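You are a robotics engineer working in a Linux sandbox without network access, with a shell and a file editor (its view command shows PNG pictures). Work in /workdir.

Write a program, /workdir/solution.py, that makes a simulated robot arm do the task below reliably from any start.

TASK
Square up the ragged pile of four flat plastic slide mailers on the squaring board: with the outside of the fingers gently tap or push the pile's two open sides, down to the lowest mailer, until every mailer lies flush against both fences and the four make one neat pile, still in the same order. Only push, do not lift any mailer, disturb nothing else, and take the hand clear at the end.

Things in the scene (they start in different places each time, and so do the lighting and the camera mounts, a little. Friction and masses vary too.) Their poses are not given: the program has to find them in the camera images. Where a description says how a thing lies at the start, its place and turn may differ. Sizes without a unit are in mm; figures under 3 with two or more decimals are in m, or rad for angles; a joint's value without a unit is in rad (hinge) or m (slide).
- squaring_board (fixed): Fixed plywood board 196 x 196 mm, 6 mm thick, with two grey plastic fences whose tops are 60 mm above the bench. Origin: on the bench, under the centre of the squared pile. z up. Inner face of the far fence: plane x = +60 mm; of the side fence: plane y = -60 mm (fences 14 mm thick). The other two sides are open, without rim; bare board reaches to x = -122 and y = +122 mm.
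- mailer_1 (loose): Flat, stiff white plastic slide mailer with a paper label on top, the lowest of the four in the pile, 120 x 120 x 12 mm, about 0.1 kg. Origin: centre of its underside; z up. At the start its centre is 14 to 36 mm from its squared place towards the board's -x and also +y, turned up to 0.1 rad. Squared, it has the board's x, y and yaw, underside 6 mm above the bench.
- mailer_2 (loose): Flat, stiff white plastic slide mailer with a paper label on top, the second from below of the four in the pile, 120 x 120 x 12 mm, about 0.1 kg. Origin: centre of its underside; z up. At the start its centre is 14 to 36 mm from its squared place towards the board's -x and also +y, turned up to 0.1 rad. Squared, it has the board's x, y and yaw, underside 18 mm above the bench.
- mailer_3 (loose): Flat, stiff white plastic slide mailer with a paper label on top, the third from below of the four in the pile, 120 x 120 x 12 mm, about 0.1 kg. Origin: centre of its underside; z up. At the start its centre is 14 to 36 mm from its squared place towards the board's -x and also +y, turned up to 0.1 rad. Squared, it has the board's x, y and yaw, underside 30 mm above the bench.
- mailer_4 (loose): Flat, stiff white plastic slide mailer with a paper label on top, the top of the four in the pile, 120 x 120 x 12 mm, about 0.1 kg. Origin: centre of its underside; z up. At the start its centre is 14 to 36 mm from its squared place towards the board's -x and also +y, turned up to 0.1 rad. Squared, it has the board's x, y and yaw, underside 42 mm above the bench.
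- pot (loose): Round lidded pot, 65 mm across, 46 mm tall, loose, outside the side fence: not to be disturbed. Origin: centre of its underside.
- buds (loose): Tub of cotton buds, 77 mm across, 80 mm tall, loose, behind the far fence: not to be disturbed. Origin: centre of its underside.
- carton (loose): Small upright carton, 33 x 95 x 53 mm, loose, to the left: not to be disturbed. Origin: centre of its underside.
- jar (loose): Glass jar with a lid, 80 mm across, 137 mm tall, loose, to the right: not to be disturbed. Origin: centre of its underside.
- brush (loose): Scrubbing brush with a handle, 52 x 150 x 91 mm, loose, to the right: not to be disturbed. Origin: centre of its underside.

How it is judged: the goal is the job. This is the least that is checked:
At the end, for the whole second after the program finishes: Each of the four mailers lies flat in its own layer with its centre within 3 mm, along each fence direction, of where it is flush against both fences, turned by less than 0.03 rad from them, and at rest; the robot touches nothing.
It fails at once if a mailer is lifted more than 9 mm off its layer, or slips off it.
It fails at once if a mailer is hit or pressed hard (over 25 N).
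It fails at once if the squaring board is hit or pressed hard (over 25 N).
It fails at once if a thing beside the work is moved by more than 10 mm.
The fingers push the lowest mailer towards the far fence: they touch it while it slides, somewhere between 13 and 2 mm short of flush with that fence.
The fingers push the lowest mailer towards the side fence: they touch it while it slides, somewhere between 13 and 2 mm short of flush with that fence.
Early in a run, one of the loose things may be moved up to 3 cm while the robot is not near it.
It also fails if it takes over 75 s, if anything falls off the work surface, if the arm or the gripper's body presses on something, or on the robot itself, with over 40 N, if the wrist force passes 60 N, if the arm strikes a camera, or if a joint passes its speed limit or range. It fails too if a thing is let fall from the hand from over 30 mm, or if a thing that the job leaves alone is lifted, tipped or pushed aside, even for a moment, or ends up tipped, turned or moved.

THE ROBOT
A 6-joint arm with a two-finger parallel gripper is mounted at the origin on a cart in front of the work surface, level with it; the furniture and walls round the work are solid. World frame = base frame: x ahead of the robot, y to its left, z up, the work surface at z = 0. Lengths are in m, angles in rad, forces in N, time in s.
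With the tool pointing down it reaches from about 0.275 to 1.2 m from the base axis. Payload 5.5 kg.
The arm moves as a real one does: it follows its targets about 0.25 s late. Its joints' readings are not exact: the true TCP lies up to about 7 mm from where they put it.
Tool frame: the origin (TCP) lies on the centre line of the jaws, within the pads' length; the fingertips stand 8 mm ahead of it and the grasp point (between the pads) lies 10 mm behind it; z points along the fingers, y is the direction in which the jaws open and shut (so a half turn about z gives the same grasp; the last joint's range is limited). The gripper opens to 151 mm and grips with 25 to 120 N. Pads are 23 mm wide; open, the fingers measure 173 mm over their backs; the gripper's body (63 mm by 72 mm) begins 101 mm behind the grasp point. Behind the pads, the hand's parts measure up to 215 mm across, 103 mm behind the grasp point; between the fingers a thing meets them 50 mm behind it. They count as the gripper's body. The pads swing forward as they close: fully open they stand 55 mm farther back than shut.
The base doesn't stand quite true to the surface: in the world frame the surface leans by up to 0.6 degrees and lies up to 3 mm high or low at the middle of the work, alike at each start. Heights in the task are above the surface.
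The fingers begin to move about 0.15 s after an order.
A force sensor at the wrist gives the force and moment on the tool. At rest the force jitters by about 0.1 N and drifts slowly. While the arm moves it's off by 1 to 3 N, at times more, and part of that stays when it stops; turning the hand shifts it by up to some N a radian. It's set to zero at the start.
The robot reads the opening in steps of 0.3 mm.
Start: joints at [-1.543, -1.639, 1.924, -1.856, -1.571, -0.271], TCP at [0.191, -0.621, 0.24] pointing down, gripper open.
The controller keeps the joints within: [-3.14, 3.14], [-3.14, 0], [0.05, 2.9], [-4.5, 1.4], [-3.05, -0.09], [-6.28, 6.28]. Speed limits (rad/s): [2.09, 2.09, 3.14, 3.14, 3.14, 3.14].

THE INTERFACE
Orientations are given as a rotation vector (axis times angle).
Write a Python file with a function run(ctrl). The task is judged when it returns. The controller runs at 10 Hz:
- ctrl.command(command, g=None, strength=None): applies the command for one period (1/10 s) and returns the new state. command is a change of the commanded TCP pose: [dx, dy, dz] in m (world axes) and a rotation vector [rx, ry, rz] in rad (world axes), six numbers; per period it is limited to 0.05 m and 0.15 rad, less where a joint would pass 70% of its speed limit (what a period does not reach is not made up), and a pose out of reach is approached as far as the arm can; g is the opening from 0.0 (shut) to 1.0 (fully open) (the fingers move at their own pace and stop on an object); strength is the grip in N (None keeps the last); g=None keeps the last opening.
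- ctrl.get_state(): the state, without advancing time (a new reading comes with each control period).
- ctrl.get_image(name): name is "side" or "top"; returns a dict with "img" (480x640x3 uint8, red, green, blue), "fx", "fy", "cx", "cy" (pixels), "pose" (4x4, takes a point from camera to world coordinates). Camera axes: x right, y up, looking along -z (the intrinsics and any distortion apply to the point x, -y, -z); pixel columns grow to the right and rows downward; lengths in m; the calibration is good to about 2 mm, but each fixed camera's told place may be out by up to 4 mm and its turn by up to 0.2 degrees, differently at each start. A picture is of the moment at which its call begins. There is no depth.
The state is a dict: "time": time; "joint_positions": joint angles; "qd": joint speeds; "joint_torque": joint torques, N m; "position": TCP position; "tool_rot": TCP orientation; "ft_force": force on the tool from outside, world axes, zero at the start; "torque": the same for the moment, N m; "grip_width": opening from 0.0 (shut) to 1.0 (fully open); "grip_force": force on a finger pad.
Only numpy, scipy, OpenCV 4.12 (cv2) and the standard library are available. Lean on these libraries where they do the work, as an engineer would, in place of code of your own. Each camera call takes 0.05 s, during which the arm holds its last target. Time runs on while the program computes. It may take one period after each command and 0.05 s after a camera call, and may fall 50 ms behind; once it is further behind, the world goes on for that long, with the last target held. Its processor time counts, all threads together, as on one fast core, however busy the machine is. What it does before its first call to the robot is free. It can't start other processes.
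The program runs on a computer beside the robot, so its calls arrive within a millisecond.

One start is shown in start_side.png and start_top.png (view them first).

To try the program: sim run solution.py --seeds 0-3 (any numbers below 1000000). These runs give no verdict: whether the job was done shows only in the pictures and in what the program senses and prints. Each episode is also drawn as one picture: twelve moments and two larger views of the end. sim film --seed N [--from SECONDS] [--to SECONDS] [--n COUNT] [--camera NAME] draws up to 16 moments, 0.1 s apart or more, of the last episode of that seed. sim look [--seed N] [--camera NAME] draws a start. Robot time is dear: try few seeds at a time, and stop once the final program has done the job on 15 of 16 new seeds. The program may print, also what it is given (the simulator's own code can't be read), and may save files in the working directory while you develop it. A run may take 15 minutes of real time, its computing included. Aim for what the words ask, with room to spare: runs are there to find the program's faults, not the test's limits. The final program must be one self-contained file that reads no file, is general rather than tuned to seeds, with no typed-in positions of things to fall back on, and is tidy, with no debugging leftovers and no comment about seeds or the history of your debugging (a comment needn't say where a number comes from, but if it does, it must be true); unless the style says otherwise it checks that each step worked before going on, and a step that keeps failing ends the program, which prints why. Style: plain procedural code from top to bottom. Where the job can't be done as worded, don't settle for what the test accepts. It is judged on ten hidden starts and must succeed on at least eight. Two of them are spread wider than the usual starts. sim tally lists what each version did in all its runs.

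View /workdir/start_side.png

View /workdir/start_top.png

```bash
cd /workdir; ls -la; sim --help; sim run --help; sim look --help; sim film --help; python3 -V; nproc
```

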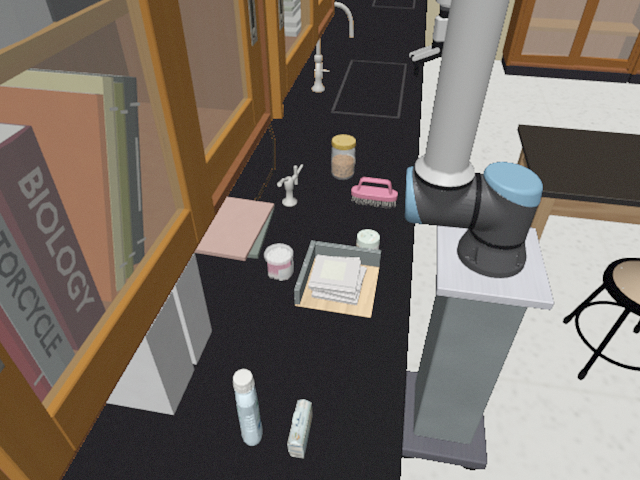

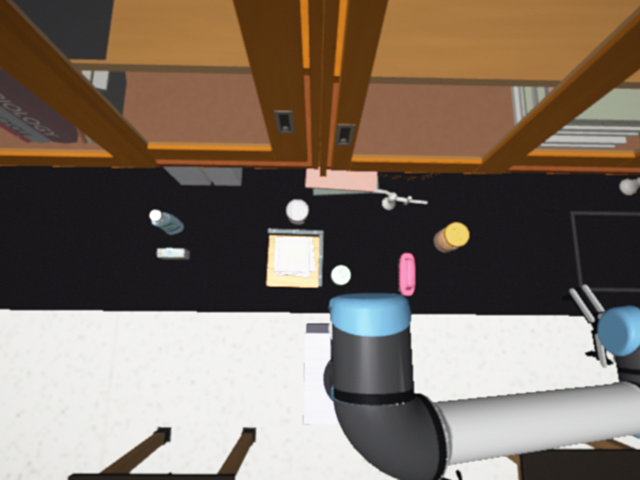

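```text
total 828
drwxr-xr-x  3 agent agent   4096 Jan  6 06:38 .
drwxr-xr-x 23 root  root    4096 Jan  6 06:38 ..
drwxr-xr-x  2 agent agent   4096 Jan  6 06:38 pics
-rw-r--r--  1 agent agent 488389 Jan  1  1970 start_side.png
-rw-r--r--  1 agent agent 343699 Jan  1  1970 start_top.png
usage: sim [-h] {run,look,film,tally} ...

positional arguments:
  {run,look,film,tally}

options:
  -h, --help            show this help message and exit
usage: sim run [-h] [--seeds SEEDS] [--film] program

positional arguments:
  program

options:
  -h, --help     show this help message and exit
  --seeds SEEDS
  --film
usage: sim look [-h] [--seed SEED] [--camera CAMERA]

options:
  -h, --help       show this help message and exit
  --seed SEED
  --camera CAMERA
usage: sim film [-h] [--seed SEED] [--from START] [--to STOP] [--n N]
                [--camera CAMERA]

options:
  -h, --help       show this help message and exit
  --seed SEED
  --from START
  --to STOP
  --n N
  --camera CAMERA
Python 3.13.15
4
```

```bash
cd /workdir; mkdir -p d; cat > probe.py <<'E'
import numpy as np, pickle, os, glob
def run(ctrl):
    s=ctrl.get_state(); print(s)
    o={n:[ctrl.get_image(n) for _ in range(2)] for n in ("side","top")}
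    for n in o: print({k:v for k,v in o[n][0].items() if k!='img'})
    k=len(glob.glob('/workdir/d/p*.pkl'))
    pickle.dump(o,open('/workdir/d/p%d_%d.pkl'%(k,int(o['top'][0]['img'].sum())%10000),'wb'))
E
sim run probe.py --seeds 0-5; ls d pics; sim tally
```

```text
seed 0: ran (1.5 s)
  peaks (forces smoothed over 0.04 s; joint_speed as a share of its limit): {'wrist_N': 0.04, 'joint_speed': 0.0}
  printed:
    {'time': 0.0, 'joint_positions': array([-1.54301358, -1.63870736,  1.92422591, -1.85629494, -1.5708    ,
           -0.2710354 ]), 'qd': array([ 0.00065569, -0.00023657, -0.00100766, -0.00056697, -0.0007939 ,
           -0.00019538]), 'joint_torque': array([ 2.21652846e-01, -4.10601568e+01, -4.69785915e+01, -4.51593618e+00,
           -2.92270108e-03,  9.83044680e-03]), 'position': array([ 0.1913289 , -0.62120298,  0.23999757]), 'tool_rot': array([-2.52735209e+00,  1.86601485e+00,  2.38294183e-05]), 'ft_force': array([0., 0., 0.]), 'torque': array([-3.72108151e-05, -5.23568056e-04,  3.16711762e-04]), 'grip_force': 0.0, 'grip_width': 0.9990716180371354}
    {'fx': 479.19324638894176, 'fy': 479.19324638894176, 'cx': 322.0077664990452, 'cy': 241.03502456864194, 'pose': array([[-0.98580259,  0.10018758, -0.1347431 ,  0.2682355 ],
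           [-0.16762931, -0.63348547,  0.75537843,  1.10199034],
           [-0.00967826,  0.76724091,  0.64128599,  0.9090698 ],
           [ 0.        ,  0.        ,  0.        ,  1.        ]])}
    {'fx': 378.3769387677129, 'fy': 378.3769387677129, 'cx': 322.2106944296071, 'cy': 240.32391421650712, 'pose': array([[ 0.00400141,  0.98130796, -0.19240239,  0.21322501],
           [-0.99996426,  0.00535963,  0.00653929,  0.13592494],
           [ 0.00744827,  0.19236934,  0.98129433,  1.34472429],
           [ 0.        ,  0.        ,  0.        ,  1.        ]])}
seed 1: ran (1.5 s)
  peaks (forces smoothed over 0.04 s; joint_speed as a share of its limit): {'wrist_N': 0.04, 'joint_speed': 0.0}
  printed:
    {'time': 0.0, 'joint_positions': array([-1.54299713, -1.63869228,  1.92420296, -1.85631132, -1.57079535,
           -0.27099188]), 'qd': array([-0.00015884,  0.00033762, -0.00083394, -0.00012577,  0.00147268,
            0.00083238]), 'joint_torque': array([ 2.26994712e-01, -4.10924590e+01, -4.69663995e+01, -4.51227791e+00,
            2.42982595e-02,  2.29165577e-02]), 'position': array([ 0.1913415 , -0.62121976,  0.24000542]), 'tool_rot': array([ 2.52733539e+00, -1.86605537e+00,  5.38566902e-06]), 'ft_force': array([0., 0., 0.]), 'torque': array([0.00606845, 0.0040454 , 0.00228666]), 'grip_force': 0.0, 'grip_width': 0.9990716180371354}
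    {'fx': 479.19324638894176, 'fy': 479.19324638894176, 'cx': 322.0077664990452, 'cy': 241.03502456864194, 'pose': array([[-0.98858813,  0.09458296, -0.11725008,  0.28578297],
           [-0.15056171, -0.6460287 ,  0.74831684,  1.10730186],
           [-0.00496889,  0.75743052,  0.65289687,  0.93199032],
           [ 0.        ,  0.        ,  0.        ,  1.        ]])}
    {'fx': 378.3769387677129, 'fy': 378.3769387677129, 'cx': 322.2106944296071, 'cy': 240.32391421650712, 'pose': array([[-0.01911528,  0.98558358, -0.16810598,  0.21547217],
           [-0.99977026, -0.01721159,  0.01277426,  0.12446537],
           [ 0.00969673,  0.16831154,  0.98568616,  1.3418824 ],
           [ 0.        ,  0.        ,  0.        ,  1.        ]])}
seed 2: ran (1.5 s)
  peaks (forces smoothed over 0.04 s; joint_speed as a share of its limit): {'wrist_N': 0.04, 'joint_speed': 0.0}
  printed:
    {'time': 0.0, 'joint_positions': array([-1.54297498, -1.63869172,  1.92421354, -1.85629648, -1.57081325,
           -0.27097868]), 'qd': array([-0.00030572, -0.00039779,  0.00092093,  0.00034824,  0.00090195,
           -0.00106148]), 'joint_torque': array([ 2.21741339e-01, -4.11141729e+01, -4.69795541e+01, -4.51642725e+00,
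           -6.87495039e-04, -1.77673288e-02]), 'position': array([ 0.19134792, -0.62120409,  0.23999622]), 'tool_rot': array([-2.52734064e+00,  1.86604178e+00,  4.19163248e-05]), 'ft_force': array([0., 0., 0.]), 'torque': array([-9.31576154e-05,  8.81613420e-04,  6.64818907e-04]), 'grip_force': 0.0, 'grip_width': 0.9990716180371354}
    {'fx': 479.19324638894176, 'fy': 479.19324638894176, 'cx': 322.0077664990452, 'cy': 241.03502456864194, 'pose': array([[-0.98590202,  0.09644832, -0.13672937,  0.29030394],
           [-0.16644394, -0.64898609,  0.74237017,  1.10099147],
           [-0.0171351 ,  0.75466202,  0.65588994,  0.92675028],
           [ 0.        ,  0.        ,  0.        ,  1.        ]])}
    {'fx': 378.3769387677129, 'fy': 378.3769387677129, 'cx': 322.2106944296071, 'cy': 240.32391421650712, 'pose': array([[-0.02865653,  0.98200852, -0.18664959,  0.20001517],
           [-0.9995852 , -0.02868852,  0.00253023,  0.11802743],
           [-0.00286999,  0.18664468,  0.98242329,  1.36856276],
           [ 0.        ,  0.        ,  0.        ,  1.        ]])}
seed 3: ran (1.5 s)
  peaks (forces smoothed over 0.04 s; joint_speed as a share of its limit): {'wrist_N': 0.04, 'joint_speed': 0.0}
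  printed:
    {'time': 0.0, 'joint_positions': array([-1.54299094, -1.63869468,  1.92419711, -1.85629835, -1.5707732 ,
           -0.27100055]), 'qd': array([-4.99702434e-04,  7.18501864e-04,  3.00798699e-04,  5.82704082e-04,
           -4.44577245e-05, -7.84868531e-04]), 'joint_torque': array([ 2.01123910e-01, -4.11506545e+01, -4.69851037e+01, -4.48879088e+00,
            1.09367951e-02, -3.55556226e-03]), 'position': array([ 0.19135396, -0.62121634,  0.24000927]), 'tool_rot': array([-2.52733978e+00,  1.86602960e+00, -2.82124830e-05]), 'ft_force': array([0., 0., 0.]), 'torque': array([-0.00477735,  0.00074827,  0.0036419 ]), 'grip_force': 0.0, 'grip_width': 0.9990716180371354}
    {'fx': 479.19324638894176, 'fy': 479.19324638894176, 'cx': 322.0077664990452, 'cy': 241.03502456864194, 'pose': array([[-0.97705006,  0.15658149, -0.14441404,  0.26790698],
           [-0.21178257, -0.64141118,  0.73738717,  1.09762395],
           [ 0.0228324 ,  0.75104856,  0.65985206,  0.92313436],
           [ 0.        ,  0.        ,  0.        ,  1.        ]])}
    {'fx': 378.3769387677129, 'fy': 378.3769387677129, 'cx': 322.2106944296071, 'cy': 240.32391421650712, 'pose': array([[-1.23966162e-02,  9.84465946e-01, -1.75137447e-01,
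             2.15493935e-01],
           [-9.99922412e-01, -1.24190068e-02,  9.68183112e-04,
             1.17454010e-01],
           [-1.22188983e-03,  1.75135860e-01,  9.84543517e-01,
             1.36389018e+00],
           [ 0.00000000e+00,  0.00000000e+00,  0.00000000e+00,
             1.00000000e+00]])}
seed 4: ran (1.5 s)
  peaks (forces smoothed over 0.04 s; joint_speed as a share of its limit): {'wrist_N': 0.04, 'joint_speed': 0.0}
  printed:
    {'time': 0.0, 'joint_positions': array([-1.54299325, -1.63869159,  1.9242089 , -1.85628515, -1.57079192,
           -0.27100167]), 'qd': array([-6.20489296e-05,  4.08906428e-04, -1.63136909e-04, -6.02514109e-04,
           -3.55416910e-04,  8.48096329e-05]), 'joint_torque': array([ 2.17445345e-01, -4.11332859e+01, -4.69852141e+01, -4.50665854e+00,
           -2.27175536e-02, -1.35029867e-02]), 'position': array([ 0.19134488, -0.62120549,  0.23999788]), 'tool_rot': array([-2.52733016e+00,  1.86602482e+00,  2.21078918e-05]), 'ft_force': array([0., 0., 0.]), 'torque': array([ 0.00084747, -0.00158504,  0.00741722]), 'grip_force': 0.0, 'grip_width': 0.9990716180371354}
    {'fx': 479.19324638894176, 'fy': 479.19324638894176, 'cx': 322.0077664990452, 'cy': 241.03502456864194, 'pose': array([[-0.97874571,  0.14772918, -0.14224246,  0.27584166],
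           [-0.20383692, -0.62460111,  0.75387264,  1.10927705],
           [ 0.02252419,  0.76684388,  0.64143832,  0.93305559],
           [ 0.        ,  0.        ,  0.        ,  1.        ]])}
    {'fx': 378.3769387677129, 'fy': 378.3769387677129, 'cx': 322.2106944296071, 'cy': 240.32391421650712, 'pose': array([[-0.03061622,  0.98027954, -0.19522981,  0.21694399],
           [-0.99950653, -0.02865301,  0.01287278,  0.12394094],
           [ 0.007025  ,  0.19552759,  0.98067304,  1.33928423],
           [ 0.        ,  0.        ,  0.        ,  1.        ]])}
seed 5: ran (1.5 s)
  peaks (forces smoothed over 0.04 s; joint_speed as a share of its limit): {'wrist_N': 0.04, 'joint_speed': 0.0}
  printed:
    {'time': 0.0, 'joint_positions': array([-1.5429897 , -1.63870903,  1.92420462, -1.85632344, -1.57078879,
           -0.27102234]), 'qd': array([ 0.00038675,  0.00137309, -0.00040235, -0.00112804,  0.00055126,
           -0.0002139 ]), 'joint_torque': array([ 2.19881954e-01, -4.11784340e+01, -4.70098874e+01, -4.49530474e+00,
           -2.93290617e-02,  1.14454601e-02]), 'position': array([ 0.19134876, -0.62122111,  0.24001626]), 'tool_rot': array([ 2.52735675e+00, -1.86599715e+00,  3.98374820e-05]), 'ft_force': array([0., 0., 0.]), 'torque': array([-0.00713827, -0.00251061, -0.00060899]), 'grip_force': 0.0, 'grip_width': 0.9990716180371354}
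    {'fx': 479.19324638894176, 'fy': 479.19324638894176, 'cx': 322.0077664990452, 'cy': 241.03502456864194, 'pose': array([[-0.98980198,  0.08329367, -0.11556041,  0.29882919],
           [-0.14174425, -0.65655121,  0.74084349,  1.09805232],
           [-0.01416375,  0.74966837,  0.66166209,  0.9157888 ],
           [ 0.        ,  0.        ,  0.        ,  1.        ]])}
    {'fx': 378.3769387677129, 'fy': 378.3769387677129, 'cx': 322.2106944296071, 'cy': 240.32391421650712, 'pose': array([[-0.03702185,  0.97899585, -0.20049065,  0.18973205],
           [-0.99931333, -0.03596732,  0.00890101,  0.12401946],
           [ 0.00150294,  0.20068251,  0.97965518,  1.37012077],
           [ 0.        ,  0.        ,  0.        ,  1.        ]])}
6 run
d:
p0_8382.pkl
p1_2894.pkl
p2_6243.pkl
p3_3954.pkl
p4_5015.pkl
p5_599.pkl

pics:
version 1, probe.py: 6 runs, on seeds 0-5; peak wrist force 0 N, highest fall 0 mm, largest shift of a thing to be left alone 0 mm
The program as it stands hasn't run.
```

```bash
cd /workdir; cat > v.py <<'E'
import pickle,glob,cv2,numpy as np
def proj(c,P):
    T=c['pose'];q=(np.atleast_2d(P)-T[:3,3])@T[:3,:3]
    return np.c_[c['cx']+c['fx']*q[:,0]/-q[:,2],c['cy']+c['fy']*q[:,1]/q[:,2]]
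for n,r in(('side',70),('top',56)):
    t=[]
    for f in sorted(glob.glob('d/p*.pkl')):
        c=pickle.load(open(f,'rb'))[n][0]
        u,v=proj(c,[.41,.22,0])[0].astype(int)
        t.append(cv2.resize(c['img'][v-r:v+r,u-r:u+r,::-1],(560,560),interpolation=cv2.INTER_CUBIC))
    cv2.imwrite(f'd/{n}.png',np.vstack([np.hstack(t[:3]),np.hstack(t[3:6])]))
E
python3 v.py
```

View /workdir/d/side.png

View /workdir/d/top.png

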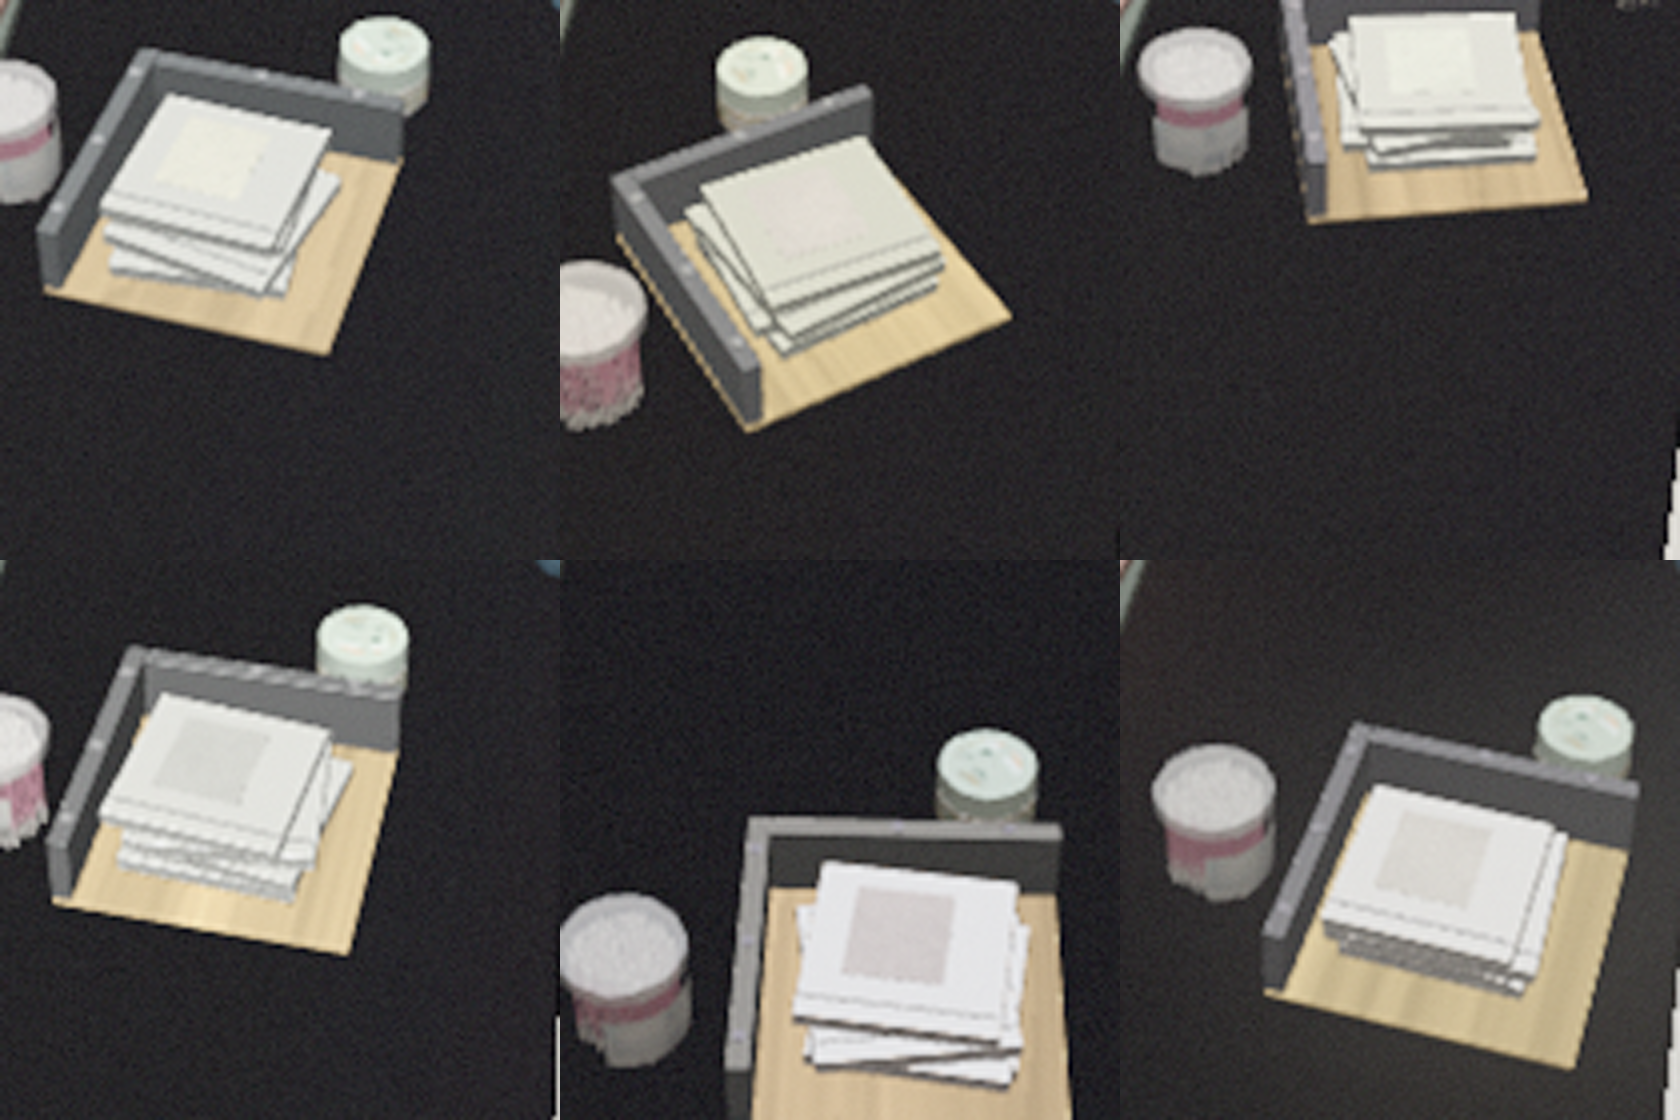

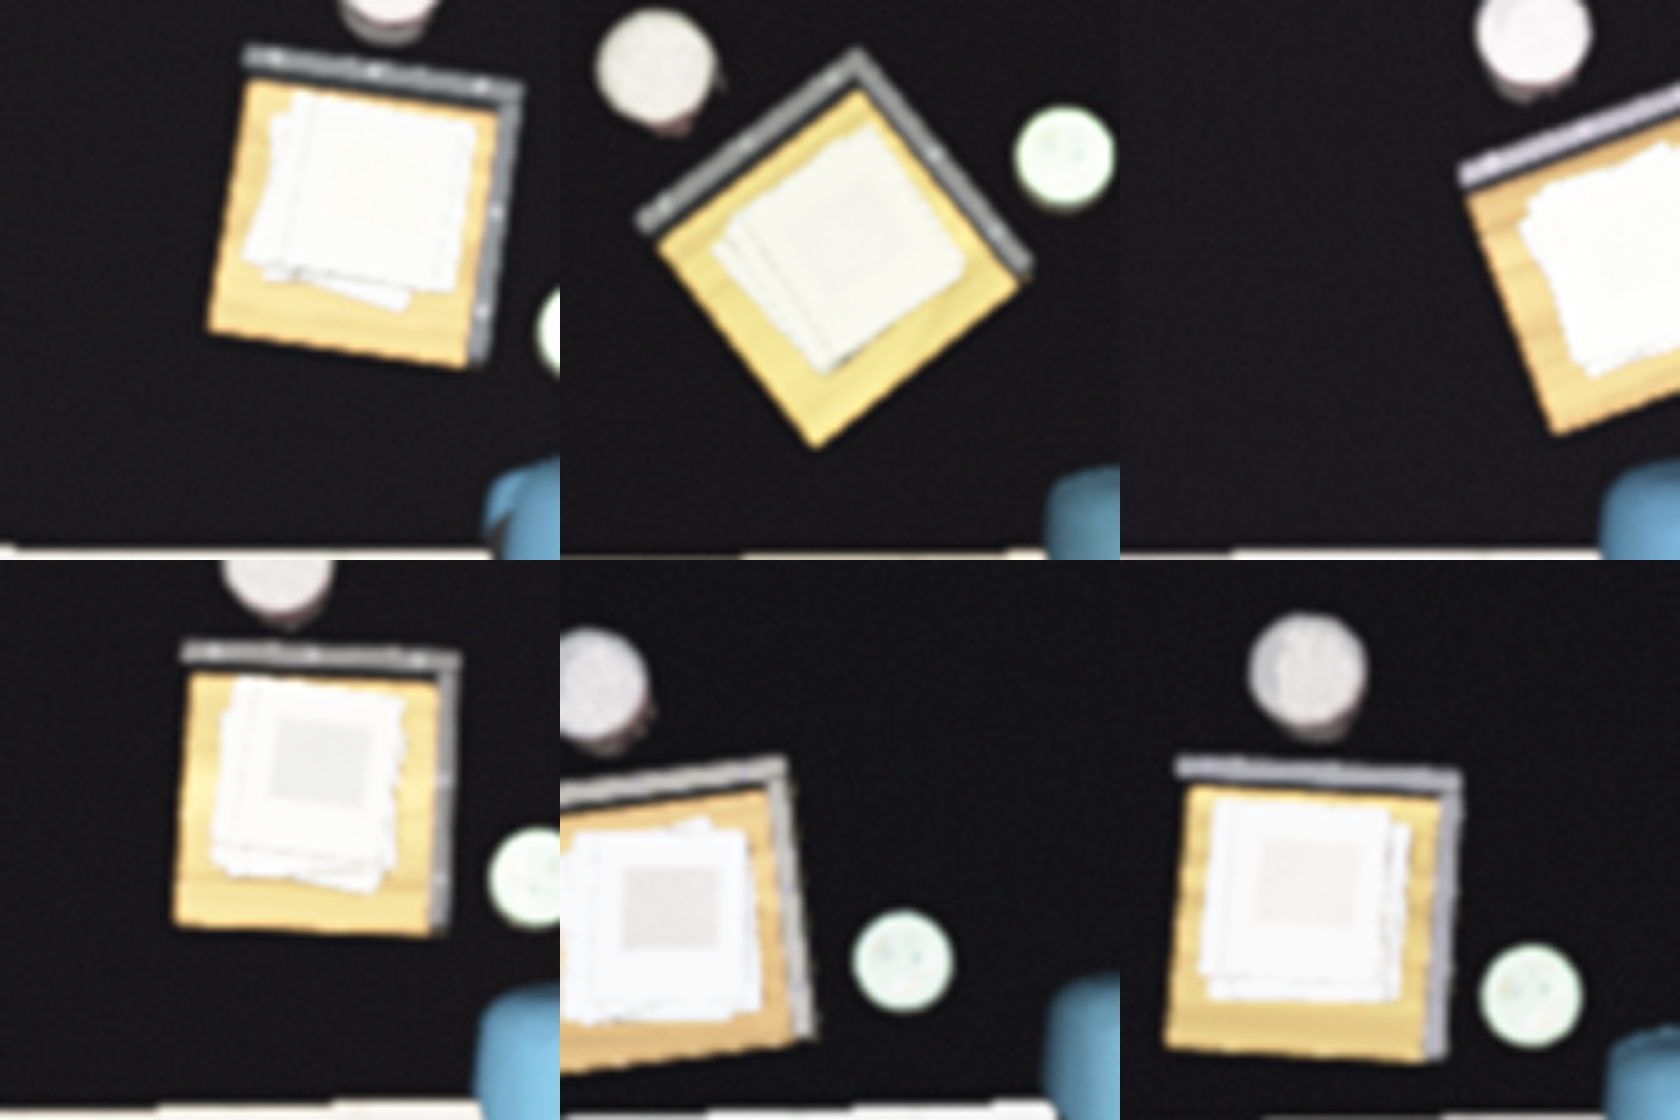

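```bash
cd /workdir; cat > t.py <<'E'
import pickle,glob,cv2,numpy as np
o=pickle.load(open(glob.glob('d/p0*')[0],'rb'))
def ray(c,u,v):
    T=c['pose'];return T[:3,3],T[:3,:3]@np.array([(u-c['cx'])/c['fx'],-(v-c['cy'])/c['fy'],-1])
a,d=ray(o['top'][0],200,166)
for uv in[(190,245),(100,390),(270,120)]:
    b,e=ray(o['side'][0],*uv)
    s=np.linalg.solve(np.c_[d[[0,2]],-e[[0,2]]],(b-a)[[0,2]]);print(b+s[1]*e)
cv2.imwrite('d/a.png',np.hstack([o['side'][0]['img'],o['top'][0]['img']])[...,::-1])
E
python3 t.py
cat > probe2.py <<'E'
import numpy as np, pickle
from scipy.spatial.transform import Rotation as R
def down(yaw): return R.from_euler('z',yaw)*R.from_euler('x',np.pi)
def run(ctrl):
    s=ctrl.get_state(); cur=[s['position'].copy(),R.from_rotvec(s['tool_rot'])]
    print(cur[1].as_matrix())
    def go(p,r,n,g=None):
        dp=(np.array(p)-cur[0])/n; dr=(r*cur[1].inv()).as_rotvec()/n
        for i in range(n): s=ctrl.command(np.r_[dp,dr],g)
        cur[0]=np.array(p,float);cur[1]=r
    def wait(n,g=None):
        for i in range(n): s=ctrl.command(np.zeros(6),g)
        return s
    y0=np.arctan2(*cur[1].as_matrix()[1::-1,0]);print(y0)
    go([.42,-.3,.35],down(y0+.6),14,0)
    go([.42,.2,.35],down(0.3),18)
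    go([.30,.80,.58],down(np.pi/2),24)
    out=[]
    for yaw in (np.pi/2,0):
        go(cur[0],down(yaw),15 if yaw==0 else 1)
        for g in ((0,.3,.6) if yaw else (.6,0)):
            s=wait(12,g);print(s['time'],s['position'],s['grip_width'],s['joint_positions'],s['ft_force'])
            out.append((s,ctrl.get_image('side')))
    pickle.dump(out,open('/workdir/d/grip.pkl','wb'))
E
sim run probe2.py --seeds 0
python3 -c "
import pickle,cv2,numpy as np
o=pickle.load(open('d/grip.pkl','rb'))
t=[c['img'][...,::-1] for s,c in o];t.append(t[0]*0)
cv2.imwrite('d/g.png',np.vstack([np.hstack(t[:3]),np.hstack(t[3:])]))"
```

View /workdir/d/g.png

```text
[0.61177459 0.5055715  0.36262959]
[0.60094121 0.81650701 0.3893249 ]
[ 0.64698582 -0.17052345  0.27586307]
seed 0: ran (14.75 s)
  peaks (forces smoothed over 0.04 s; joint_speed as a share of its limit): {'wrist_N': 1.94, 'joint_speed': 0.33}
  printed:
    [[ 2.94390930e-01 -9.55685084e-01 -4.22324334e-06]
     [-9.55685084e-01 -2.94390930e-01  1.98204284e-05]
     [-2.01853724e-05 -1.79886369e-06 -1.00000000e+00]]
    -1.2719781830381804
    6.9 [0.30000623 0.79997987 0.58003818] 0.0 [ 1.00691031 -1.26607349  0.89691731 -1.20170577 -1.57077509 -0.56384676] [-0.44613841 -0.8567014  -0.17989012]
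    8.15 [0.29999818 0.79998968 0.58002861] 0.29972148541114063 [ 1.0069308  -1.26605007  0.89689957 -1.20169279 -1.57078811 -0.56386515] [-0.27334919 -0.63508744 -0.29851441]
    9.4 [0.30000449 0.79997958 0.58001361] 0.5994429708222813 [ 1.00692599 -1.2660351   0.89689758 -1.20166129 -1.57080522 -0.56385321] [-0.18394468 -0.80344972 -0.31418241]
    12.15 [0.30002247 0.7999837  0.58001822] 0.5994429708222813 [ 1.0069219  -1.26602148  0.89687429 -1.20166797 -1.57082964  1.00694134] [-0.67875129 -0.1878555  -0.40047834]
    13.4 [0.30000932 0.79999413 0.57999055] -0.0 [ 1.00693304 -1.26600102  0.89688971 -1.20166395 -1.57081082  1.00693859] [-0.74728315 -0.18134349 -0.32566478]
seed 0 drawn, picture: /workdir/pics/film_7_0.png
1 run
```

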